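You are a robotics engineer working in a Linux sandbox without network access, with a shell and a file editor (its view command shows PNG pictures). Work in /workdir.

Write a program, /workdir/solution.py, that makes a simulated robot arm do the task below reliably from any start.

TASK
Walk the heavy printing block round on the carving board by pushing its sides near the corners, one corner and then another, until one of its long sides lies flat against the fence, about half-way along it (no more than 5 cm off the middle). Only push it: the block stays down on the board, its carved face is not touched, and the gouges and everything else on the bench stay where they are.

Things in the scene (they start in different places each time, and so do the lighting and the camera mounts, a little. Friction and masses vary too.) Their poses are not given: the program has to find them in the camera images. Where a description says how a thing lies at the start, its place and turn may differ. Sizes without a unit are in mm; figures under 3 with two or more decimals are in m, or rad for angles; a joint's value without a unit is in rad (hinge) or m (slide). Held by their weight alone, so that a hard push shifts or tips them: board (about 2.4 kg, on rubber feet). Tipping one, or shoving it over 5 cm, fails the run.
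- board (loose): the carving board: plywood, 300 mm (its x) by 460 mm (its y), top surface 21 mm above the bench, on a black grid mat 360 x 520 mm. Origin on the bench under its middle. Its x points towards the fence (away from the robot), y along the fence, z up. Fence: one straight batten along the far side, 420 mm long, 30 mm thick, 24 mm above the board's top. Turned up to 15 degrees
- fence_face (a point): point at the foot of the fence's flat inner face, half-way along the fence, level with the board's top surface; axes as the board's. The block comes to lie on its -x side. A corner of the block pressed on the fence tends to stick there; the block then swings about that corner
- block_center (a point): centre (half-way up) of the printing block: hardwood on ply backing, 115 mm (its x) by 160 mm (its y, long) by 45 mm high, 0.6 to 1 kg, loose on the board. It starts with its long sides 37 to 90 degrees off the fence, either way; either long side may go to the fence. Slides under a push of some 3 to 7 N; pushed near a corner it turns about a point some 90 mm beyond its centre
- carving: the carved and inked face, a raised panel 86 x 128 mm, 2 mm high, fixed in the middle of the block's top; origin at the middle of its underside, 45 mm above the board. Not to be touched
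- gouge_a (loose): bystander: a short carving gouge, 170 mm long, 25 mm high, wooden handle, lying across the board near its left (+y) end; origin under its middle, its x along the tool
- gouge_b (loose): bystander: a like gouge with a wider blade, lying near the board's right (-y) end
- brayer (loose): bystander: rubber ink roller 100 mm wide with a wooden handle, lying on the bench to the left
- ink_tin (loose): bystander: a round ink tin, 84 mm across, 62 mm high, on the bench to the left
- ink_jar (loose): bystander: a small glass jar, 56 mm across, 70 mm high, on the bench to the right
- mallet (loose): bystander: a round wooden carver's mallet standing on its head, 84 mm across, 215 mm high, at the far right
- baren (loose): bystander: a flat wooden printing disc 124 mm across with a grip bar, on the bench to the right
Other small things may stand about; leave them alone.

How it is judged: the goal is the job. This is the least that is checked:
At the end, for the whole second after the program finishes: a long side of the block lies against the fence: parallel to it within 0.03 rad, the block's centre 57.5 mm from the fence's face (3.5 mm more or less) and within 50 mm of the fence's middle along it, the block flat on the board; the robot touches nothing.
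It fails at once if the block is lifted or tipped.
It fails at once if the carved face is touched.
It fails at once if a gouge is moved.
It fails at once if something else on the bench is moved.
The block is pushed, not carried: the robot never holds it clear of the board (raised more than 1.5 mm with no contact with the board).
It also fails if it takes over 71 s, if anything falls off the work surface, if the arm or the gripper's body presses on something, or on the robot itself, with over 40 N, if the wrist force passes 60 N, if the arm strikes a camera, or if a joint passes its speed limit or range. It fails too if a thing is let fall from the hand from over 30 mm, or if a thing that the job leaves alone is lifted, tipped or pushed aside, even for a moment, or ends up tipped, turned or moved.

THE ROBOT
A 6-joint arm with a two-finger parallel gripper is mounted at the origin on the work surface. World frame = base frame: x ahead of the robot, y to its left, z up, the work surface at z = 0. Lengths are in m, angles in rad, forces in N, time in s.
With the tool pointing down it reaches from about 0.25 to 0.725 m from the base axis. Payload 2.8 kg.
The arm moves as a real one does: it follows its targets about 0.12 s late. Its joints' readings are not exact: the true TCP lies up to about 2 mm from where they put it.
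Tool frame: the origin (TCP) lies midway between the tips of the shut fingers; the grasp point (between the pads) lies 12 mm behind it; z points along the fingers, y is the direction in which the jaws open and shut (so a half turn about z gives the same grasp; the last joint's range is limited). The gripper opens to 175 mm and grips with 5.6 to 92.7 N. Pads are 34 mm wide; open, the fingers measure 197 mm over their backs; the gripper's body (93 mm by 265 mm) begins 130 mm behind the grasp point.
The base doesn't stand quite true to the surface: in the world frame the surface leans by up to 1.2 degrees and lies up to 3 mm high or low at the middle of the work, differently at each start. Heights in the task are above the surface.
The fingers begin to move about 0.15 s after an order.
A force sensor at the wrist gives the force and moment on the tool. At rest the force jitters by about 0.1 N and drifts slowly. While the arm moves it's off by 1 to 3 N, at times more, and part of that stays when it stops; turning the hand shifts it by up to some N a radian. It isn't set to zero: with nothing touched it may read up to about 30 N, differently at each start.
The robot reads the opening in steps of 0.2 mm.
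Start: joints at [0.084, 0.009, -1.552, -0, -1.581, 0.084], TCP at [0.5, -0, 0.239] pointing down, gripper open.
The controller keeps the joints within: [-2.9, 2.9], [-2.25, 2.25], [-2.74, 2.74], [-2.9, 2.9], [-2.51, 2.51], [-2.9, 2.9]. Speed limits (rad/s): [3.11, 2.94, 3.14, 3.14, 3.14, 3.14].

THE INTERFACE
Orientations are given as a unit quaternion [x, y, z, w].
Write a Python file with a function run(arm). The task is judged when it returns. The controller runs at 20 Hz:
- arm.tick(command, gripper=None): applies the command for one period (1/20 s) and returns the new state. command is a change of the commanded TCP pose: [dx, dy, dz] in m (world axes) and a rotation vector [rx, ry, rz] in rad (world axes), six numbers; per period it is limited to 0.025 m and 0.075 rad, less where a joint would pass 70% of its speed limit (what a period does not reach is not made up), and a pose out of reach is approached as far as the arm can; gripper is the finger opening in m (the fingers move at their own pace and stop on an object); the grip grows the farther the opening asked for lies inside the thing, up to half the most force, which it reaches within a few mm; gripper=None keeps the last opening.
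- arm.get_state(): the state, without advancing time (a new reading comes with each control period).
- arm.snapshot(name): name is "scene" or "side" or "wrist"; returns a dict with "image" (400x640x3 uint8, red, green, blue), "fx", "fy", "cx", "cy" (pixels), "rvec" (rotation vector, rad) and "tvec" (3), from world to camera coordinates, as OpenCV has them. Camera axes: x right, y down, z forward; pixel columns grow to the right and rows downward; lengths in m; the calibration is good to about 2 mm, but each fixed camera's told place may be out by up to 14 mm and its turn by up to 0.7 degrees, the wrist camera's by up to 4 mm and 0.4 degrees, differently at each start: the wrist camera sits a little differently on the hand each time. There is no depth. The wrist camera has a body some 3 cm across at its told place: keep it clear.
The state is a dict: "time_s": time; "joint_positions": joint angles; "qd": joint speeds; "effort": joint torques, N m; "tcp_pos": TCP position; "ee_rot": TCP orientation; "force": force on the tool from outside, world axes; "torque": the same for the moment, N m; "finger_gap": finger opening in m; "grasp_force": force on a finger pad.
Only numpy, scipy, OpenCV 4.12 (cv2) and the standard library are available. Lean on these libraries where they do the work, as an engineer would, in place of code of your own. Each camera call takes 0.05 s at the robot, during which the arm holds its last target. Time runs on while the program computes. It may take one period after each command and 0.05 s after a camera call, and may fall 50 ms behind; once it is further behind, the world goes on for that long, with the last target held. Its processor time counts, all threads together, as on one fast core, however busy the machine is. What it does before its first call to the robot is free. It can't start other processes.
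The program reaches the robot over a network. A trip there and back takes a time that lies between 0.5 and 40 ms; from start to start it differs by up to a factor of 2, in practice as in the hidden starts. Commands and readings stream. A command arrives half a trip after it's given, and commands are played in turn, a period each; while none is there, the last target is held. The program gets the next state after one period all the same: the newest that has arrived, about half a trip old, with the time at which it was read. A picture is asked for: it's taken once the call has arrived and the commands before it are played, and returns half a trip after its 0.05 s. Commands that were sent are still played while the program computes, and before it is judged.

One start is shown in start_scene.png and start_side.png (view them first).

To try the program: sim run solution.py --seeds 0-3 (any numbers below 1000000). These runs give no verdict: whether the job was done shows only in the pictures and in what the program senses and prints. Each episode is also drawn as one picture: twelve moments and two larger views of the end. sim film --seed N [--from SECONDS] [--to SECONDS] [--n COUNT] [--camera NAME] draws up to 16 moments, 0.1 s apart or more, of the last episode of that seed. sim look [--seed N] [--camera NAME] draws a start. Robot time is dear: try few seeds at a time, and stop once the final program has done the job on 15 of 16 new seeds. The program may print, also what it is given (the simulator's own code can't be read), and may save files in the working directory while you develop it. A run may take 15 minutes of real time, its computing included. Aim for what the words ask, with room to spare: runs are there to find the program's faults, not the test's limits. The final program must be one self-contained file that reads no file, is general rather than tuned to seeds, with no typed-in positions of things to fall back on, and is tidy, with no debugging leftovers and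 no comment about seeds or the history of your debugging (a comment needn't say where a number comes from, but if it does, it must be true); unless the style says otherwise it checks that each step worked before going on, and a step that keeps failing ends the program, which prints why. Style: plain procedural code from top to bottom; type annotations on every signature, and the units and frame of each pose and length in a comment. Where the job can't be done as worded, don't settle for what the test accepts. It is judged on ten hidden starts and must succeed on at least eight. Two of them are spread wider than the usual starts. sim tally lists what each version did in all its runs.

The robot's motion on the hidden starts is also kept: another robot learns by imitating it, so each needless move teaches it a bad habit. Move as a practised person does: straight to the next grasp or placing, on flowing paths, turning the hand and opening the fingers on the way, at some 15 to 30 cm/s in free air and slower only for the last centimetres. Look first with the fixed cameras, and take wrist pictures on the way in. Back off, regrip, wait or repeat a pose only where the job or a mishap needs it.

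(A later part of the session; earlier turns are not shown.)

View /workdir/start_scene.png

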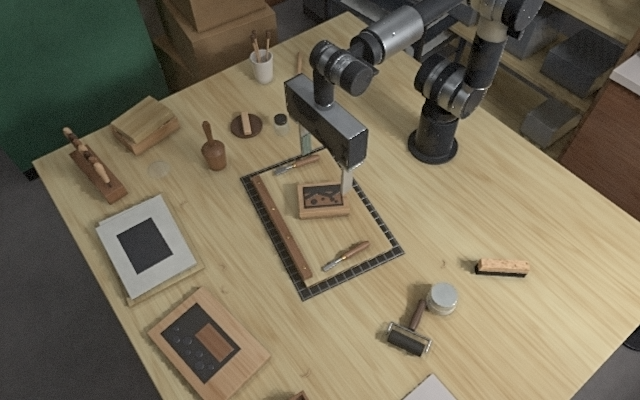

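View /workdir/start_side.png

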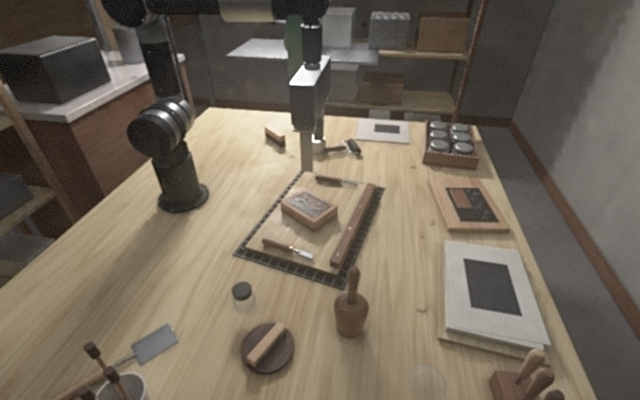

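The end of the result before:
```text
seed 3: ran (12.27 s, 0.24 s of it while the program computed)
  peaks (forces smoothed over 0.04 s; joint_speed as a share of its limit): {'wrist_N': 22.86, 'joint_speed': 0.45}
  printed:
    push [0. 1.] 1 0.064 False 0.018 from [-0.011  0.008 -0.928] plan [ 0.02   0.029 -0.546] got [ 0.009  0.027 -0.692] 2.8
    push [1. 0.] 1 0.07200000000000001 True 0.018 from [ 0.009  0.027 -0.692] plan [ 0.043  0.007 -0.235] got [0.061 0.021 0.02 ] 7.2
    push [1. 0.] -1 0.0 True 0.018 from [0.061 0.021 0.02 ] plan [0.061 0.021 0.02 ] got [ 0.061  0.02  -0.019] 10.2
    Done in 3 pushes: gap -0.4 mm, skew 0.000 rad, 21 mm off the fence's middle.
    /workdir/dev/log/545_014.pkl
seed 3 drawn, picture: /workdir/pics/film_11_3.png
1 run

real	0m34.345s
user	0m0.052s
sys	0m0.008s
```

View /workdir/pics/film_11_3.png

```bash
cd /workdir/dev; cat > show.py <<'E'
import pickle,sys
exec(open('../solution.py').read())
np.set_printoptions(precision=1,suppress=True,linewidth=220,floatmode='fixed')
L=pickle.load(open(sys.argv[1],'rb')); full=len(sys.argv)>2
mean=None;c=None;f0=None;cmd=None;ctool=None;act=False
for l in L:
    if l[0]=='tick':
        s=l[2]
        if f0 is None: f0=s['force'];cmd=s['tcp_pos'].copy()
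        cmd+=l[1][:3]
        if full:
            f=s['force']-f0
            print(' t%.3f'%s['time_s'],'v',l[1][:3]*1e3/.05,'%.2f'%(l[1][5]/.05),'tcp',s['tcp_pos']*1e3,'lag',(cmd-s['tcp_pos'])*1e3,'F',f)
    elif l[0]=='snap':
        d=l[2];s=l[3];cw=rigid(d['rvec'],d['tvec'])
        if l[1]=='wrist':
            if ctool is None: ctool=cw@rigid(Rotation.from_quat(s['ee_rot']).as_rotvec(),s['tcp_pos'])
            hand=hand_of(np.linalg.inv(cw)@ctool)
    elif l[0]=='fit':
        mean=l[2]; ex=''
        if act: ex=turned(edge_on_board(mean,hand,c)-mean[12:14],-mean[14])*1e3
        print('FIT %.2f'%s['time_s'],l[3],'board',mean[:6]*1e3,'mount',mean[6:12]*1e3,'blk',mean[12:]*1e3,'innov',(mean-l[1])[12:]*1e3,'edge',ex)
    elif l[0]=='push':
        c=Record(point=l[1],inward=l[2],spin=l[3]);act=True;print('PUSH',l[1]*1e3,l[2:6],l[6]*1e3); f0=s['force']
    else: print(l);act=False
E
python3 show.py log/545_014.pkl 1
```

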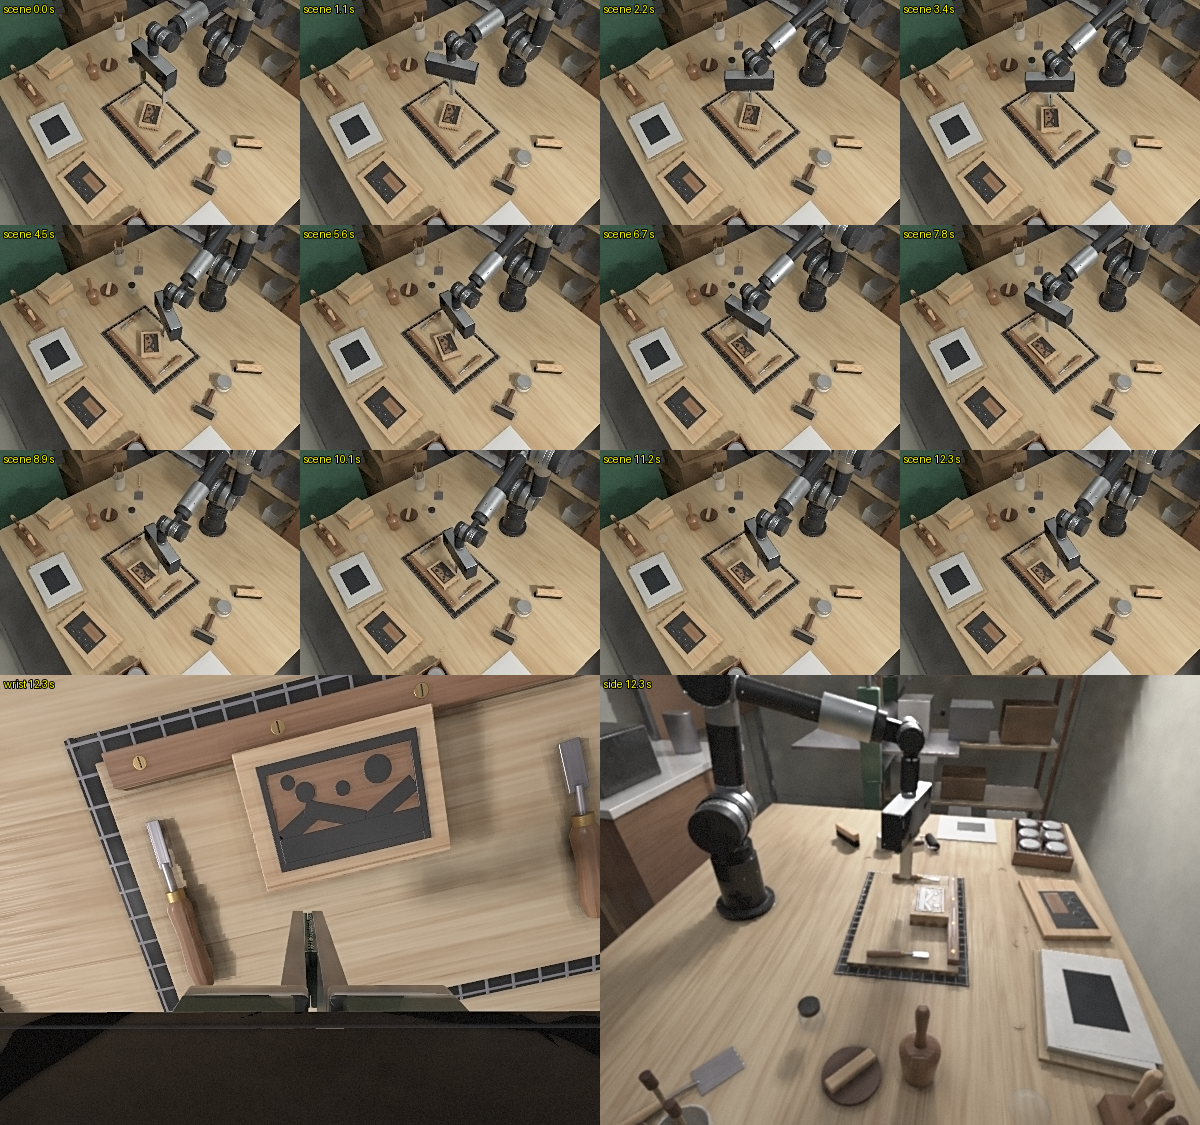

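```text
 t0.150 v [0.0 0.0 0.0] 0.00 tcp [499.7   0.0 237.9] lag [0.0 0.0 0.0] F [0.0 0.0 0.0]
FIT 0.15 (71, 0) board [ -1.7  -9.2  46.1 550.2  14.7  20.8] mount [-1.7 -1.4  1.9  0.6  0.2  1.7] blk [0.0 0.0 0.0] innov [0.0 0.0 0.0] edge 
FIT 0.15 (94, 0) board [  4.1 -15.4  35.4 544.3  14.8  20.2] mount [ 1.6 -0.5 -0.0 -0.0 -0.0  0.6] blk [0.0 0.0 0.0] innov [0.0 0.0 0.0] edge 
FIT 0.15 (71, 46) board [ -1.6 -11.1  46.6 549.6  14.8  20.8] mount [-2.0 -1.7  2.2  0.7  0.1  1.6] blk [ -11.2    8.4 -928.6] innov [ 0.8  0.9 31.3] edge 
FIT 0.15 (94, 48) board [  4.5 -16.5  35.4 544.2  14.8  20.2] mount [ 1.8 -0.5 -0.0 -0.0 -0.0  0.6] blk [ -10.9    8.2 -927.7] innov [ 1.1  0.7 32.2] edge 
 t0.392 v [ -6.3 -11.7 -22.3] 0.15 tcp [499.7   0.0 237.9] lag [-0.3 -0.6 -1.1] F [-0.1  0.0  0.2]
 t0.442 v [-18.9 -35.2 -66.8] 0.45 tcp [499.6   0.0 237.9] lag [-1.2 -2.3 -4.4] F [0.8 0.3 0.9]
 t0.492 v [ -31.6  -58.7 -111.4] 0.74 tcp [499.4  -0.2 236.7] lag [-2.6 -5.0 -8.9] F [-0.1 -0.2  2.0]
 t0.542 v [ -44.2  -82.2 -156.0] 1.04 tcp [498.9  -1.4 233.6] lag [ -4.3  -8.0 -13.6] F [0.0 1.5 2.4]
 t0.592 v [ -50.5  -93.9 -178.3] 1.19 tcp [497.7  -3.8 228.5] lag [ -5.7 -10.3 -17.4] F [-0.1  2.5  1.6]
 t0.642 v [ -50.5  -93.9 -178.3] 1.19 tcp [495.8  -7.2 221.6] lag [ -6.2 -11.6 -19.4] F [1.2 1.4 2.4]
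 t0.692 v [ -50.5  -93.9 -178.3] 1.19 tcp [493.2 -11.5 213.5] lag [ -6.2 -12.0 -20.2] F [0.5 1.0 0.8]
 t0.742 v [ -50.5  -93.9 -178.3] 1.19 tcp [490.5 -16.1 204.8] lag [ -6.0 -12.1 -20.4] F [-0.2  0.4  1.4]
 t0.792 v [ -50.5  -93.9 -178.3] 1.19 tcp [487.9 -20.8 196.0] lag [ -5.9 -12.1 -20.5] F [-1.2  0.8 -1.8]
 t0.842 v [ -50.5  -93.9 -178.3] 1.19 tcp [485.3 -25.6 187.2] lag [ -5.8 -12.0 -20.6] F [-0.4  3.0 -1.6]
 t0.892 v [ -50.5  -93.9 -178.3] 1.19 tcp [482.7 -30.3 178.3] lag [ -5.8 -12.0 -20.6] F [-0.2  2.9 -0.6]
FIT 0.95 (75, 48) board [  4.1 -18.2  35.6 545.9  14.6  20.1] mount [ 0.3 -0.8  0.1 -0.0  1.0  0.8] blk [ -10.7    8.3 -927.9] innov [ 0.1  0.0 -0.1] edge 
 t1.000 v [ -35.8  -95.1 -179.7] 1.19 tcp [477.0 -39.1 161.7] lag [ -1.9  -7.9 -13.0] F [-1.5  0.3 -1.6]
 t1.050 v [ -41.7  -94.6 -179.1] 1.19 tcp [476.2 -41.9 156.6] lag [ -3.1  -9.8 -16.9] F [-0.6  1.5 -0.6]
 t1.100 v [ -45.2  -94.4 -178.8] 1.19 tcp [475.7 -45.3 150.4] lag [ -4.9 -11.2 -19.6] F [1.2 1.1 0.5]
 t1.150 v [ -47.3  -94.2 -178.6] 1.19 tcp [474.2 -49.4 142.6] lag [ -5.7 -11.8 -20.7] F [-0.5  1.1  0.2]
 t1.200 v [ -42.5  -83.3 -176.2] 1.06 tcp [471.9 -53.9 134.0] lag [ -5.6 -11.5 -20.9] F [-0.2 -0.0 -0.6]
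 t1.250 v [ -30.6  -60.5 -171.5] 0.77 tcp [469.5 -58.4 125.4] lag [ -4.8  -9.9 -20.9] F [-0.9 -0.7  0.7]
 t1.300 v [ -17.8  -36.8 -166.6] 0.47 tcp [467.5 -62.6 117.2] lag [ -3.6  -7.6 -21.0] F [-0.9 -1.3 -0.1]
 t1.350 v [  -4.8  -13.1 -161.7] 0.17 tcp [466.1 -65.9 109.2] lag [ -2.4  -5.0 -21.1] F [-1.3 -1.4  1.8]
FIT 1.40 (36, 48) board [  4.0 -17.9  35.4 546.0  15.1  20.0] mount [ 0.1 -1.1 -0.1  0.6  1.0  0.8] blk [ -11.0    8.3 -928.5] innov [-0.3  0.1 -0.6] edge 
 t1.450 v [   0.2    4.7 -159.3] 0.01 tcp [463.9 -69.4  94.8] lag [ -0.2  -1.3 -14.7] F [ 0.0 -0.9 -0.6]
 t1.500 v [   1.5    3.7 -159.0] -0.00 tcp [464.0 -69.9  89.6] lag [ -0.3  -0.6 -17.4] F [-1.6 -0.2 -0.4]
 t1.550 v [   1.9    2.5 -158.9] -0.00 tcp [465.0 -70.0  83.6] lag [ -1.1  -0.4 -19.4] F [ 0.3 -1.3  0.8]
 t1.600 v [   2.2    1.8 -158.9] -0.00 tcp [465.4 -70.0  76.4] lag [ -1.5  -0.2 -20.2] F [-0.8 -0.7  2.4]
 t1.650 v [   4.3    3.0 -149.3] -0.00 tcp [465.3 -70.0  68.6] lag [ -1.1  -0.1 -19.7] F [-1.4  0.1  0.9]
 t1.700 v [  10.3    7.8 -119.8] -0.00 tcp [465.1 -70.0  60.6] lag [ -0.4   0.3 -17.8] F [0.2 0.3 1.2]
 t1.750 v [ 18.4  14.5 -80.0] -0.00 tcp [464.9 -70.0  53.1] lag [  0.7   1.0 -14.3] F [ 0.1 -0.7  0.1]
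 t1.800 v [ 26.5  21.2 -40.1] -0.00 tcp [464.9 -70.0  46.7] lag [ 2.0  2.1 -9.9] F [-0.5 -0.3 -1.5]
 t1.850 v [32.6 26.3 -9.7] -0.00 tcp [465.3 -69.8  42.0] lag [ 3.2  3.2 -5.7] F [-1.1 -1.4 -1.2]
 t1.900 v [34.8 28.1  0.7] -0.00 tcp [466.1 -69.1  38.9] lag [ 4.1  3.9 -2.6] F [ 0.2 -1.0 -0.9]
 t1.950 v [34.8 28.1  0.7] -0.00 tcp [466.5 -67.8  36.7] lag [ 5.5  4.1 -0.3] F [-0.7 -1.3 -1.0]
PUSH [ 35.5 -80.0] (array([0.0, 1.0]), 1, np.float64(0.064), np.False_) [  20.4   29.1 -546.1]
 t2.000 v [47.7 20.9  0.9] -0.00 tcp [467.8 -66.4  35.9] lag [6.6 3.6 0.6] F [-0.7  1.5  0.6]
 t2.050 v [60.3 13.5  1.1] 0.08 tcp [470.2 -64.9  36.1] lag [7.2 2.8 0.4] F [-1.1  1.7  0.7]
 t2.100 v [68.1  6.1  1.2] 0.23 tcp [473.3 -63.6  36.7] lag [ 7.5  1.8 -0.1] F [-1.3  1.4  1.3]
 t2.150 v [69.9  2.1  1.3] 0.31 tcp [476.7 -62.7  37.2] lag [ 7.6  1.1 -0.5] F [-5.7 -3.2 -0.2]
 t2.200 v [71.1  0.4  1.3] 0.36 tcp [480.4 -62.1  37.3] lag [ 7.5  0.5 -0.6] F [-2.0  0.4 -0.4]
 t2.250 v [71.9  0.0  1.3] 0.39 tcp [484.2 -61.9  37.3] lag [ 7.3  0.2 -0.6] F [-1.4  0.5  1.1]
 t2.300 v [72.3  0.4  1.3] 0.40 tcp [488.1 -61.8  37.3] lag [ 7.0  0.2 -0.5] F [-0.6 -0.3  1.6]
FIT 2.35 (18, 31) board [  3.9 -17.2  35.5 546.1  15.3  20.2] mount [ 0.2 -1.6 -0.2  1.0  1.0  0.9] blk [  -5.5   13.0 -850.5] innov [-1.3  0.2  8.7] edge [ 37.5 -80.5]
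 t2.400 v [70.7  8.8  4.3] 0.49 tcp [495.0 -61.8  37.3] lag [ 3.6  0.6 -0.2] F [-1.3 -0.7  4.7]
 t2.450 v [68.7 16.0  1.2] 0.43 tcp [496.9 -61.7  37.3] lag [ 5.1  1.4 -0.2] F [-2.9 -1.6  3.7]
 t2.500 v [67.2 20.7  1.2] 0.39 tcp [499.3 -61.4  37.4] lag [ 6.1  2.0 -0.3] F [-2.2 -1.5  0.6]
 t2.550 v [60.2 21.5  1.1] 0.36 tcp [502.5 -60.7  37.6] lag [ 5.9  2.5 -0.4] F [-2.1 -0.7  0.4]
 t2.600 v [52.1 20.3  1.0] 0.32 tcp [505.8 -59.9  37.6] lag [ 5.3  2.6 -0.4] F [-0.9 -0.2 -0.9]
 t2.650 v [44.2 18.3  0.8] 0.27 tcp [508.8 -58.9  37.6] lag [ 4.4  2.5 -0.3] F [ 0.0  0.2 -0.3]
 t2.700 v [36.4 15.7  0.7] 0.23 tcp [511.5 -57.9  37.7] lag [ 3.6  2.3 -0.3] F [-0.5 -0.4  0.6]
 t2.750 v [28.5 12.5  0.5] 0.19 tcp [513.6 -56.9  37.7] lag [ 2.9  2.0 -0.3] F [-0.6 -0.8  1.8]
 t2.800 v [20.5  9.0  0.4] 0.15 tcp [515.4 -56.0  37.7] lag [ 2.1  1.6 -0.4] F [-0.6 -1.3  1.2]
('end', False)
 t2.850 v [-7.5 -9.7 -0.2] 0.00 tcp [516.7 -55.3  37.8] lag [ 0.4  0.4 -0.4] F [ 0.0 -0.7  1.7]
 t2.900 v [-22.4 -29.1  -0.5] 0.00 tcp [517.5 -54.9  37.8] lag [-1.5 -1.5 -0.4] F [-0.6 -0.1  1.7]
 t2.950 v [-38.3 -45.6  -0.8] -0.02 tcp [517.6 -54.9  37.8] lag [-3.5 -3.7 -0.5] F [-0.8 -1.1  1.9]
 t3.000 v [-60.5 -41.9  -1.2] -0.19 tcp [517.4 -55.2  37.8] lag [-6.3 -5.6 -0.5] F [1.0 2.2 1.1]
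 t3.050 v [-80.8 -11.2  -1.4] -0.48 tcp [515.8 -56.3  37.5] lag [-8.8 -5.0 -0.4] F [1.2 1.1 1.0]
FIT 3.10 (15, 34) board [  3.7 -16.6  35.7 546.1  15.3  20.3] mount [ 0.5 -2.0 -0.2  1.2  1.1  0.9] blk [   6.7   27.3 -662.5] innov [-2.7  0.2 29.5] edge 
 t3.150 v [-117.0    7.8   -0.8] -0.54 tcp [509.2 -59.1  37.1] lag [-8.0 -1.9  0.0] F [-0.3  1.3  0.6]
 t3.200 v [-119.5   54.0   -1.1] -0.91 tcp [505.7 -59.8  37.2] lag [-10.5   1.5  -0.1] F [1.1 0.2 0.8]
 t3.250 v [-119.3   76.4   -1.3] -1.09 tcp [501.1 -59.7  37.2] lag [-11.8   5.2  -0.2] F [ 1.5 -0.2  0.3]
 t3.300 v [-115.9   79.5   -1.4] -1.12 tcp [495.6 -58.7  37.1] lag [-12.1   8.3  -0.2] F [ 1.2 -0.1  0.6]
 t3.350 v [-113.9   81.4   -1.5] -1.15 tcp [489.7 -56.4  37.2] lag [-11.9  10.0  -0.3] F [-0.1 -0.5  0.1]
 t3.400 v [-112.7   82.5   -1.5] -1.16 tcp [483.9 -53.0  37.3] lag [-11.8  10.7  -0.5] F [-0.6  0.5  0.4]
 t3.450 v [-111.9   83.1   -1.5] -1.17 tcp [478.3 -49.1  37.4] lag [-11.7  11.0  -0.7] F [-1.3  1.6  0.7]
 t3.500 v [-111.5   83.5   -1.5] -1.17 tcp [472.7 -45.0  37.5] lag [-11.8  11.1  -0.9] F [-0.6  0.7  1.2]
 t3.550 v [-111.2   83.8   -1.5] -1.17 tcp [467.2 -40.8  37.5] lag [-11.8  11.1  -0.9] F [-0.7  3.2  1.4]
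 t3.600 v [-111.1   83.9   -1.5] -1.17 tcp [461.6 -36.6  37.5] lag [-11.8  11.0  -1.0] F [-0.6  1.4  1.7]
 t3.650 v [-111.0   84.0   -1.5] -1.17 tcp [456.1 -32.4  37.4] lag [-11.8  11.0  -1.0] F [1.3 0.5 1.4]
 t3.700 v [-110.9   84.1   -1.5] -1.18 tcp [450.5 -28.2  37.3] lag [-11.8  11.0  -1.0] F [1.5 1.6 0.9]
 t3.750 v [-110.9   84.1   -1.5] -1.18 tcp [445.0 -24.0  37.2] lag [-11.8  11.0  -1.0] F [-0.1  1.3  1.3]
 t3.800 v [-110.9   84.1   -1.5] -1.18 tcp [439.6 -19.7  37.2] lag [-11.9  11.0  -1.0] F [1.4 2.8 0.6]
 t3.850 v [-110.8   84.1   -1.5] -1.18 tcp [434.3 -15.5  37.1] lag [-12.2  11.0  -1.0] F [0.0 0.5 0.9]
 t3.900 v [-95.2  86.0  -1.3] -1.18 tcp [429.0 -11.3  37.0] lag [-11.7  11.1  -1.0] F [0.8 1.4 1.4]
 t3.950 v [-54.9  91.0  -0.6] -1.18 tcp [424.1  -7.0  37.0] lag [-9.5 11.3 -1.0] F [0.3 1.1 1.4]
 t4.000 v [-5.4 97.1  0.3] -1.18 tcp [420.1  -2.6  37.1] lag [-5.7 11.8 -1.0] F [-0.3 -0.3  1.7]
 t4.050 v [ 44.1 103.2   1.2] -1.18 tcp [417.5   1.9  37.3] lag [-1.0 12.4 -1.2] F [-1.2  0.3  1.6]
 t4.100 v [ 77.9 107.4   1.8] -1.18 tcp [417.0   6.7  37.6] lag [ 3.5 13.0 -1.5] F [-0.4  1.0  2.0]
 t4.150 v [ 87.1 108.5   1.9] -1.18 tcp [417.5  11.7  37.6] lag [ 7.3 13.5 -1.3] F [0.5 0.7 0.3]
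 t4.200 v [ 87.1 108.5   1.9] -1.18 tcp [419.6  16.8  37.7] lag [ 9.5 13.8 -1.3] F [2.2 1.2 0.5]
 t4.250 v [ 87.1 108.5   1.9] -1.18 tcp [423.0  22.1  37.9] lag [10.5 13.9 -1.4] F [0.6 0.1 1.0]
 t4.300 v [ 87.1 108.5   1.9] -1.18 tcp [427.0  27.4  37.9] lag [10.9 14.0 -1.4] F [1.5 0.9 1.5]
 t4.350 v [83.6 99.5  1.9] -1.10 tcp [431.0  32.7  37.9] lag [11.0 13.7 -1.2] F [ 0.6 -0.3  0.1]
 t4.400 v [73.6 73.5  1.6] -0.87 tcp [435.0  37.9  37.8] lag [10.7 12.1 -1.1] F [1.5 1.3 1.3]
 t4.450 v [60.6 39.6  1.2] -0.58 tcp [438.9  42.7  37.8] lag [ 9.8  9.4 -1.0] F [-0.1  1.8  1.9]
 t4.500 v [47.5  5.8  0.8] -0.28 tcp [442.5  46.5  37.7] lag [ 8.6  5.8 -0.9] F [0.6 2.7 0.7]
 t4.550 v [ 38.0 -19.0   0.6] -0.07 tcp [445.6  49.0  37.6] lag [ 7.4  2.4 -0.8] F [1.0 3.3 1.2]
 t4.600 v [ 34.9 -26.9   0.5] 0.00 tcp [448.1  50.0  37.6] lag [ 6.7  0.1 -0.7] F [0.9 2.1 1.2]
 t4.650 v [ 34.9 -26.9   0.5] 0.00 tcp [450.2  50.4  37.6] lag [ 6.3 -1.7 -0.7] F [0.8 1.9 1.1]
PUSH [-57.5 -58.0] (array([1.0, 0.0]), 1, np.float64(0.07200000000000001), np.True_) [  43.5    7.4 -235.3]
 t4.700 v [ 37.9 -38.3   0.5] 0.00 tcp [452.3  50.2  37.7] lag [ 6.0 -3.4 -0.7] F [0.0 0.1 0.5]
 t4.750 v [ 37.0 -51.7   0.4] 0.19 tcp [454.7  49.3  37.8] lag [ 5.6 -5.1 -0.9] F [ 0.1 -0.1 -0.2]
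 t4.800 v [ 36.1 -58.9   0.4] 0.31 tcp [457.0  47.6  37.9] lag [ 5.1 -6.3 -1.0] F [-0.2 -0.2 -1.5]
 t4.850 v [ 34.6 -60.5   0.3] 0.37 tcp [459.1  45.2  38.0] lag [ 4.7 -7.0 -1.0] F [-0.4  0.5 -1.6]
 t4.900 v [ 34.3 -61.2   0.3] 0.40 tcp [461.0  42.4  37.9] lag [ 4.5 -7.2 -0.8] F [-2.2  1.9  1.2]
 t4.950 v [ 34.7 -61.4   0.3] 0.42 tcp [462.7  39.4  37.8] lag [ 4.5 -7.3 -0.8] F [-3.7  0.8  2.0]
 t5.000 v [ 35.5 -61.1   0.3] 0.43 tcp [464.6  36.3  37.8] lag [ 4.5 -7.3 -0.8] F [-2.4  0.1  1.5]
FIT 5.06 (21, 45) board [  4.6 -17.6  35.7 546.3  14.5  19.9] mount [-0.5 -2.3 -0.3  0.9  0.5  0.8] blk [  11.8   24.4 -591.9] innov [-0.4  0.6  2.6] edge [-58.0 -58.5]
 t5.108 v [ 38.0 -59.5  -3.6] 0.40 tcp [467.9  30.6  37.8] lag [ 3.0 -4.5 -1.0] F [-1.7 -1.0  1.9]
 t5.158 v [ 39.4 -58.6  -3.6] 0.42 tcp [468.9  28.7  37.8] lag [ 3.9 -5.6 -1.1] F [-2.5  0.1  2.5]
 t5.208 v [ 40.7 -57.6  -0.9] 0.43 tcp [470.3  26.6  37.8] lag [ 4.6 -6.4 -1.2] F [-3.7 -0.1  2.2]
 t5.258 v [ 42.1 -56.7   0.5] 0.44 tcp [472.1  24.1  37.8] lag [ 4.9 -6.7 -1.1] F [-1.9 -0.6  2.7]
 t5.308 v [ 43.4 -55.7   0.5] 0.44 tcp [474.1  21.4  37.7] lag [ 5.1 -6.7 -1.1] F [-2.0 -0.3  1.8]
 t5.358 v [ 44.6 -54.7   0.5] 0.44 tcp [476.2  18.5  37.7] lag [ 5.2 -6.6 -1.0] F [-2.0  0.3  3.1]
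 t5.408 v [ 45.8 -53.7   0.5] 0.44 tcp [478.5  15.7  37.7] lag [ 5.2 -6.5 -0.9] F [-2.7  0.2  3.0]
FIT 5.46 (10, 45) board [  5.0 -17.6  36.1 546.3  14.8  19.9] mount [-0.7 -2.3  0.1  0.8  0.4  0.7] blk [  23.0   18.9 -412.6] innov [-0.6  1.6 24.2] edge [-58.0 -58.2]
 t5.508 v [ 46.4 -53.2   1.6] 0.68 tcp [482.5  10.9  37.6] lag [ 3.5 -4.3 -0.8] F [-2.5 -0.5  1.3]
 t5.558 v [ 50.1 -49.2   0.6] 0.56 tcp [484.0   9.1  37.5] lag [ 4.5 -5.0 -0.7] F [-2.5 -0.4  1.9]
 t5.608 v [ 52.4 -46.4   0.7] 0.49 tcp [486.0   7.2  37.6] lag [ 5.2 -5.4 -0.7] F [-2.7 -0.5  1.5]
 t5.658 v [ 54.1 -44.3   0.7] 0.46 tcp [488.4   5.0  37.7] lag [ 5.5 -5.4 -0.8] F [-2.8 -0.5  0.7]
 t5.708 v [ 55.4 -42.6   0.7] 0.44 tcp [491.1   2.8  37.7] lag [ 5.5 -5.3 -0.8] F [-3.3  0.7  1.7]
 t5.758 v [ 56.5 -41.1   0.8] 0.43 tcp [494.0   0.5  37.8] lag [ 5.5 -5.1 -0.8] F [-2.0 -0.4  1.2]
 t5.808 v [ 57.4 -39.7   0.8] 0.43 tcp [496.8  -1.7  37.8] lag [ 5.6 -4.9 -0.7] F [-2.7 -0.5  0.6]
FIT 5.86 (11, 44) board [  5.3 -17.4  36.7 546.2  15.0  19.9] mount [-0.8 -2.3  0.6  0.8  0.2  0.7] blk [  36.3   16.2 -233.9] innov [-1.0  1.5 24.0] edge [-57.9 -58.0]
 t5.908 v [ 59.2 -32.6   1.4] 0.65 tcp [501.8  -5.4  37.7] lag [ 3.5 -2.9 -0.6] F [-3.5 -0.5  2.1]
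 t5.958 v [ 62.6 -24.1   0.9] 0.51 tcp [503.4  -6.6  37.7] lag [ 5.0 -2.8 -0.6] F [-3.3 -0.8  2.4]
 t6.008 v [ 64.5 -18.6   1.0] 0.43 tcp [505.5  -7.8  37.9] lag [ 6.2 -2.6 -0.7] F [-4.5 -1.5 -0.4]
 t6.058 v [ 65.7 -14.9   1.1] 0.39 tcp [508.3  -8.9  38.0] lag [ 6.6 -2.2 -0.7] F [-3.5 -2.3  0.1]
 t6.108 v [ 60.6 -11.5   1.0] 0.35 tcp [511.5  -9.9  38.0] lag [ 6.4 -1.8 -0.7] F [-2.1 -1.8  0.4]
 t6.158 v [ 50.9 -18.2   0.8] 0.33 tcp [514.7 -10.8  38.0] lag [ 5.8 -1.8 -0.7] F [-2.7 -2.5  0.3]
 t6.208 v [ 43.0 -19.9   0.6] 0.31 tcp [517.7 -11.5  38.0] lag [ 5.0 -2.1 -0.7] F [-3.0 -2.1  2.0]
FIT 6.26 (10, 45) board [  5.5 -17.3  37.0 546.0  15.1  19.9] mount [-0.9 -2.4  0.8  0.8  0.2  0.7] blk [ 51.3  18.3 -80.4] innov [-0.9  1.4 20.6] edge [-57.8 -58.0]
 t6.308 v [ 35.6 -14.9  -0.6] 0.46 tcp [522.2 -13.1  38.0] lag [ 2.2 -1.3 -0.6] F [-2.8 -0.7  2.1]
 t6.358 v [29.5 -8.5  0.5] 0.32 tcp [523.3 -13.6  38.0] lag [ 2.6 -1.2 -0.6] F [-3.2 -0.6  2.0]
 t6.408 v [22.0 -7.2  0.3] 0.22 tcp [524.5 -14.1  38.0] lag [ 2.5 -1.0 -0.6] F [-2.2 -0.7  1.2]
 t6.458 v [13.7 -5.0  0.2] 0.15 tcp [525.9 -14.6  38.1] lag [ 1.8 -0.8 -0.7] F [-2.2 -1.9  1.0]
 t6.508 v [ 9.1 -3.4  0.1] 0.10 tcp [527.1 -15.0  38.1] lag [ 1.1 -0.6 -0.7] F [-2.7 -1.8  1.6]
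 t6.558 v [ 9.3 -2.9  0.1] 0.08 tcp [527.8 -15.2  38.1] lag [ 0.8 -0.5 -0.7] F [-2.8 -1.4  1.9]
 t6.608 v [ 9.4 -2.6  0.1] 0.07 tcp [528.4 -15.5  38.1] lag [ 0.7 -0.4 -0.7] F [-2.8 -1.4  2.5]
 t6.658 v [ 9.5 -2.4  0.1] 0.06 tcp [528.8 -15.6  38.1] lag [ 0.7 -0.3 -0.7] F [-3.1 -0.8  1.8]
 t6.708 v [ 9.5 -2.3  0.2] 0.06 tcp [529.3 -15.8  38.1] lag [ 0.7 -0.3 -0.7] F [-3.1 -1.3  1.5]
 t6.758 v [ 9.6 -2.1  0.2] 0.06 tcp [529.8 -15.9  38.1] lag [ 0.7 -0.3 -0.7] F [-2.6 -1.0  1.6]
 t6.808 v [ 9.6 -1.9  0.2] 0.06 tcp [530.2 -16.0  38.1] lag [ 0.7 -0.3 -0.7] F [-2.9 -1.4  1.8]
 t6.858 v [ 9.6 -1.8  0.2] 0.05 tcp [530.7 -16.1  38.1] lag [ 0.7 -0.3 -0.7] F [-3.2 -1.3  1.5]
 t6.908 v [ 9.6 -1.8  0.2] 0.05 tcp [531.2 -16.2  38.1] lag [ 0.7 -0.2 -0.7] F [-2.8 -1.8  2.0]
 t6.958 v [ 9.6 -1.8  0.2] 0.05 tcp [531.7 -16.3  38.1] lag [ 0.7 -0.2 -0.7] F [-3.1 -1.3  2.2]
 t7.008 v [ 9.6 -1.8  0.2] 0.05 tcp [532.2 -16.4  38.1] lag [ 0.7 -0.2 -0.7] F [-2.8 -1.9  2.0]
 t7.058 v [ 9.6 -1.9  0.2] 0.05 tcp [532.4 -16.5  38.1] lag [ 1.0 -0.2 -0.7] F [-4.8 -1.4  3.7]
 t7.108 v [ 9.6 -2.0  0.2] 0.05 tcp [532.5 -16.6  38.1] lag [ 1.4 -0.2 -0.6] F [-6.5 -0.7  5.0]
 t7.158 v [ 9.6 -2.0  0.2] 0.06 tcp [532.5 -16.7  38.1] lag [ 1.9 -0.3 -0.6] F [-8.3 -0.5  6.4]
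('end', True)
 t7.208 v [-12.0  -0.7  -0.2] 0.00 tcp [532.5 -16.7  38.1] lag [ 1.3 -0.2 -0.6] F [-9.5  0.4  7.7]
 t7.258 v [-35.9  -2.0  -0.6] 0.00 tcp [532.5 -16.8  38.1] lag [-0.5 -0.3 -0.6] F [-9.1  0.3  7.9]
 t7.308 v [-58.9  -3.3   1.3] 0.00 tcp [532.5 -16.8  38.1] lag [-3.5 -0.4 -0.6] F [-8.4  0.2  7.8]
 t7.358 v [-69.9  -4.0  32.2] 0.00 tcp [531.9 -16.9  37.8] lag [-6.3 -0.5  1.3] F [ 0.4 -0.6 -0.6]
 t7.408 v [-57.9  -3.3  90.0] 0.00 tcp [529.9 -17.1  37.8] lag [-7.2 -0.5  5.9] F [ 0.7 -0.5 -1.9]
 t7.458 v [-34.0  -1.9 148.0] 0.00 tcp [527.3 -17.2  39.0] lag [-6.4 -0.4 12.0] F [-0.3 -0.5 -2.5]
 t7.508 v [-11.0  -0.6 203.6] 0.00 tcp [524.6 -17.4  42.9] lag [-4.2 -0.3 18.3] F [ 0.5 -0.7 -3.5]
 t7.558 v [  0.0   0.0 230.2] 0.00 tcp [522.0 -17.6  49.7] lag [-1.6 -0.1 23.0] F [ 0.6 -1.5 -1.1]
 t7.608 v [  0.0   0.0 230.2] 0.00 tcp [519.9 -17.7  58.4] lag [ 0.5 -0.0 25.8] F [-2.1 -0.5 -1.2]
 t7.658 v [  0.0   0.0 201.4] 0.00 tcp [519.4 -17.7  68.9] lag [ 1.0 -0.0 25.4] F [-2.2 -1.7 -1.4]
 t7.708 v [  0.0   0.0 143.9] 0.00 tcp [519.9 -17.7  80.0] lag [ 0.5 -0.0 21.5] F [-0.6 -1.2  0.3]
 t7.758 v [ 0.0  0.0 86.3] 0.00 tcp [520.7 -17.6  90.3] lag [-0.4 -0.1 15.5] F [-1.1 -1.0  1.5]
 t7.808 v [ 0.0  0.0 28.8] 0.00 tcp [521.4 -17.6  98.4] lag [-1.0 -0.1  8.8] F [-0.9 -2.9  2.6]
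FIT 7.86 (60, 48) board [  5.9 -17.8  37.0 545.9  14.9  19.7] mount [-0.9 -2.0  0.7  0.7  0.2  0.7] blk [61.2 21.3 20.2] innov [0.3 0.6 0.6] edge 
 t7.908 v [-2.5 28.9 -0.8] -0.12 tcp [521.6 -17.6 106.5] lag [-1.4  1.3  0.8] F [-0.5 -0.7  1.6]
 t7.958 v [-7.5 86.8 -2.3] -0.37 tcp [521.1 -17.6 107.1] lag [-1.2  5.7  0.0] F [-0.3 -0.9  0.6]
 t8.008 v [-12.6 144.6  -3.8] -0.62 tcp [520.5 -17.0 107.1] lag [-1.3 12.3 -0.2] F [-0.6 -2.9  0.0]
 t8.058 v [-17.6 202.5  -5.3] -0.87 tcp [520.5 -13.9 107.2] lag [-2.1 19.3 -0.6] F [ 0.2 -3.4 -0.4]
 t8.108 v [-20.1 231.4  -6.1] -1.00 tcp [520.5  -8.0 107.5] lag [-3.2 25.0 -1.2] F [ 0.8 -3.4  1.5]
 t8.158 v [-20.1 231.4  -6.1] -1.00 tcp [519.9   0.6 107.6] lag [-3.6 28.0 -1.5] F [-0.9 -2.9  0.1]
 t8.208 v [-20.1 231.4  -6.1] -1.00 tcp [518.9  11.0 107.4] lag [-3.5 29.1 -1.7] F [-2.2 -2.3 -1.3]
 t8.258 v [-20.1 231.4  -6.1] -1.00 tcp [517.7  22.3 107.2] lag [-3.4 29.4 -1.7] F [-2.7  0.5  0.2]
 t8.308 v [-19.4 224.5 -10.6] -0.97 tcp [516.5  34.0 106.9] lag [-3.1 29.0 -2.0] F [-0.8 -0.5  0.8]
FIT 8.37 (61, 48) board [  5.9 -17.8  37.6 545.6  14.8  19.8] mount [-1.0 -2.0  1.2  0.8  0.2  0.7] blk [61.4 21.3 19.6] innov [ 0.2 -0.1 -0.6] edge 
 t8.417 v [-16.9 188.0 -33.1] -0.81 tcp [514.2  55.5 106.5] lag [-1.6 16.8 -3.3] F [-0.5 -0.0 -0.3]
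 t8.467 v [-10.8 130.7 -70.5] -0.56 tcp [513.5  61.8 106.4] lag [-1.5 17.0 -6.7] F [ 0.2 -1.1  0.8]
 t8.517 v [  -4.8   73.2 -107.9] -0.31 tcp [513.4  68.2 105.7] lag [ -1.7  14.3 -11.4] F [ 1.4 -0.9  2.0]
 t8.567 v [   0.3   22.7 -140.6] -0.09 tcp [513.6  74.2 103.5] lag [ -1.8   9.5 -16.2] F [0.8 0.5 1.2]
FIT 8.62 (47, 48) board [  6.4 -17.9  37.8 545.6  14.8  19.8] mount [-1.2 -2.1  1.2  0.9  0.1  0.7] blk [61.4 21.3 20.0] innov [-0.0  0.1  0.4] edge 
 t8.667 v [   1.7    0.7 -154.9] 0.00 tcp [512.9  80.8  94.6] lag [ -1.0   2.9 -15.0] F [-0.8  0.3  0.8]
 t8.717 v [   2.1    0.8 -154.9] 0.00 tcp [512.8  81.9  89.7] lag [ -0.9   1.9 -17.9] F [-0.7 -0.4  0.1]
 t8.767 v [   2.4    0.9 -154.9] 0.00 tcp [513.3  82.3  83.6] lag [ -1.2   1.4 -19.6] F [-0.8  0.4  0.9]
 t8.817 v [   2.5    0.9 -154.9] 0.00 tcp [513.4  82.5  76.2] lag [ -1.2   1.3 -19.9] F [-0.1 -0.6  0.1]
 t8.867 v [   5.6    1.0 -143.4] 0.00 tcp [513.1  82.5  68.0] lag [ -0.6   1.4 -18.9] F [-1.3 -1.3 -0.5]
 t8.917 v [  13.8    1.4 -112.4] 0.00 tcp [512.7  82.6  59.8] lag [  0.4   1.4 -16.3] F [ 0.2 -1.7 -0.9]
 t8.967 v [ 24.0   1.7 -73.5] 0.00 tcp [512.5  82.7  52.3] lag [  1.9   1.3 -12.4] F [ 1.1 -1.2 -2.2]
 t9.017 v [ 34.2   2.1 -34.6] 0.00 tcp [512.7  82.8  46.1] lag [ 3.4  1.3 -8.0] F [ 0.2 -0.8 -2.2]
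 t9.067 v [41.4  2.4 -7.2] 0.00 tcp [513.5  83.1  41.8] lag [ 4.6  1.2 -4.0] F [ 1.2  0.1 -0.4]
 t9.117 v [43.5  2.5  0.8] 0.00 tcp [514.0  83.2  38.5] lag [ 6.3  1.2 -0.7] F [ 0.2 -1.2 -1.8]
 t9.167 v [43.5  2.5  0.8] 0.00 tcp [515.2  83.5  37.0] lag [7.3 1.0 0.9] F [-0.5 -0.8 -0.7]
PUSH [-57.5  58.0] (array([1.0, 0.0]), -1, np.float64(0.0), np.True_) [61.2 21.3 20.2]
 t9.217 v [9.9 1.3 0.2] 0.00 tcp [517.7  84.1  36.9] lag [5.3 0.5 1.0] F [0.1 0.4 0.2]
 t9.267 v [9.8 1.7 0.2] 0.00 tcp [520.3  84.7  37.4] lag [ 3.1 -0.1  0.5] F [0.5 0.4 0.4]
 t9.317 v [9.8 2.0 0.2] 0.00 tcp [522.2  85.2  37.8] lag [ 1.8 -0.4  0.1] F [ 0.5 -0.6  0.4]
 t9.367 v [9.8 2.1 0.2] 0.00 tcp [523.3  85.4  38.1] lag [ 1.2 -0.6 -0.2] F [0.0 0.3 0.5]
 t9.417 v [9.7 2.2 0.2] 0.00 tcp [524.0  85.6  38.3] lag [ 0.9 -0.7 -0.4] F [-0.3  0.2  0.5]
 t9.467 v [9.7 2.3 0.2] 0.00 tcp [524.7  85.8  38.5] lag [ 0.8 -0.7 -0.6] F [ 0.1 -0.2  0.7]
 t9.517 v [9.7 2.3 0.2] 0.00 tcp [525.3  86.0  38.6] lag [ 0.6 -0.8 -0.7] F [ 0.2 -0.2  0.6]
 t9.567 v [9.7 2.3 0.2] 0.00 tcp [525.9  86.1  38.7] lag [ 0.5 -0.8 -0.7] F [-0.4 -0.6  1.2]
 t9.617 v [9.5 2.9 0.2] -0.03 tcp [526.4  86.2  38.6] lag [ 0.5 -0.8 -0.7] F [-2.2  0.2  1.7]
 t9.667 v [9.4 3.1 0.2] -0.04 tcp [526.9  86.4  38.6] lag [ 0.4 -0.8 -0.6] F [-2.3  0.5  2.5]
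 t9.717 v [9.4 3.1 0.2] -0.05 tcp [527.6  86.5  38.6] lag [ 0.3 -0.8 -0.6] F [-2.3  0.9  2.1]
 t9.767 v [9.4 3.0 0.2] -0.05 tcp [528.1  86.6  38.6] lag [ 0.2 -0.7 -0.6] F [-2.1  1.7  2.3]
 t9.817 v [9.4 3.0 0.2] -0.05 tcp [528.5  86.6  38.6] lag [ 0.3 -0.5 -0.6] F [-2.1  1.9  1.9]
 t9.867 v [9.4 2.8 0.2] -0.05 tcp [528.7  86.6  38.6] lag [ 0.5 -0.4 -0.6] F [-4.1  3.0  2.7]
 t9.917 v [9.4 2.7 0.2] -0.05 tcp [528.7  86.5  38.5] lag [ 1.0 -0.2 -0.6] F [-5.3  3.4  3.8]
 t9.967 v [9.4 2.6 0.2] -0.05 tcp [528.7  86.6  38.5] lag [ 1.4 -0.1 -0.5] F [-7.1  4.0  4.9]
 t10.017 v [9.5 2.5 0.2] -0.05 tcp [528.8  86.6  38.5] lag [ 1.9  0.0 -0.5] F [-9.0  5.7  6.2]
 t10.067 v [9.5 2.5 0.2] -0.05 tcp [528.8  86.6  38.5] lag [ 2.4  0.1 -0.5] F [-10.7   6.6   7.6]
 t10.117 v [9.5 2.6 0.2] -0.06 tcp [528.8  86.7  38.5] lag [ 2.8  0.2 -0.5] F [-12.7   6.5   8.8]
 t10.167 v [9.5 2.6 0.2] -0.06 tcp [528.8  86.7  38.5] lag [ 3.3  0.3 -0.5] F [-14.0   6.4  10.2]
 t10.217 v [9.4 2.7 0.2] -0.06 tcp [528.8  86.8  38.5] lag [ 3.8  0.3 -0.5] F [-15.7   6.2  11.6]
('end', np.True_)
 t10.267 v [-12.0  -0.2  -0.2] 0.00 tcp [528.7  86.8  38.5] lag [ 3.2  0.3 -0.5] F [-17.0   6.0  13.2]
 t10.317 v [-36.0  -0.7  -0.6] 0.00 tcp [528.7  86.9  38.5] lag [ 1.4  0.2 -0.5] F [-17.1   6.3  14.0]
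 t10.367 v [-59.0  -1.1   1.3] 0.00 tcp [528.7  86.9  38.5] lag [-1.5  0.1 -0.5] F [-16.7   7.1  14.0]
 t10.417 v [-70.0  -1.3  32.2] 0.00 tcp [528.4  86.7  38.3] lag [-4.7  0.3  1.3] F [-3.9  0.8  3.5]
 t10.467 v [-58.0  -1.1  90.0] 0.00 tcp [527.6  86.4  38.3] lag [-6.8  0.5  5.8] F [ 1.3  0.5 -0.9]
 t10.517 v [-34.0  -0.6 147.9] 0.00 tcp [525.5  85.9  39.6] lag [-6.4  0.9 12.0] F [-0.6  0.1 -1.4]
 t10.567 v [-11.0  -0.2 203.6] 0.00 tcp [523.3  85.5  43.4] lag [-4.8  1.3 18.4] F [ 0.4  0.3 -2.3]
 t10.617 v [  0.0   0.0 230.2] 0.00 tcp [520.7  85.3  50.1] lag [-2.2  1.6 23.1] F [ 0.2 -1.3 -1.2]
 t10.667 v [  0.0   0.0 230.2] 0.00 tcp [518.5  85.1  58.8] lag [ 0.0  1.8 26.0] F [-1.2 -0.2 -1.9]
 t10.717 v [  0.0   0.0 201.4] 0.00 tcp [517.9  85.1  69.3] lag [ 0.6  1.7 25.6] F [ 0.6  0.2 -1.5]
 t10.767 v [  0.0   0.0 143.9] 0.00 tcp [518.5  85.4  80.4] lag [ 0.1  1.5 21.6] F [-0.3  0.2 -0.4]
 t10.817 v [ 0.0  0.0 86.3] 0.00 tcp [519.3  85.6  90.7] lag [-0.8  1.3 15.6] F [0.0 1.3 2.7]
 t10.867 v [ 0.0  0.0 28.8] 0.00 tcp [520.0  85.7  98.9] lag [-1.4  1.2  8.9] F [0.1 0.0 1.9]
FIT 10.92 (37, 48) board [  6.7 -18.3  37.8 545.6  14.8  19.8] mount [-1.4 -2.3  1.2  1.0  0.0  0.7] blk [62.9 20.7  0.0] innov [ 1.9  0.5 19.2] edge
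```

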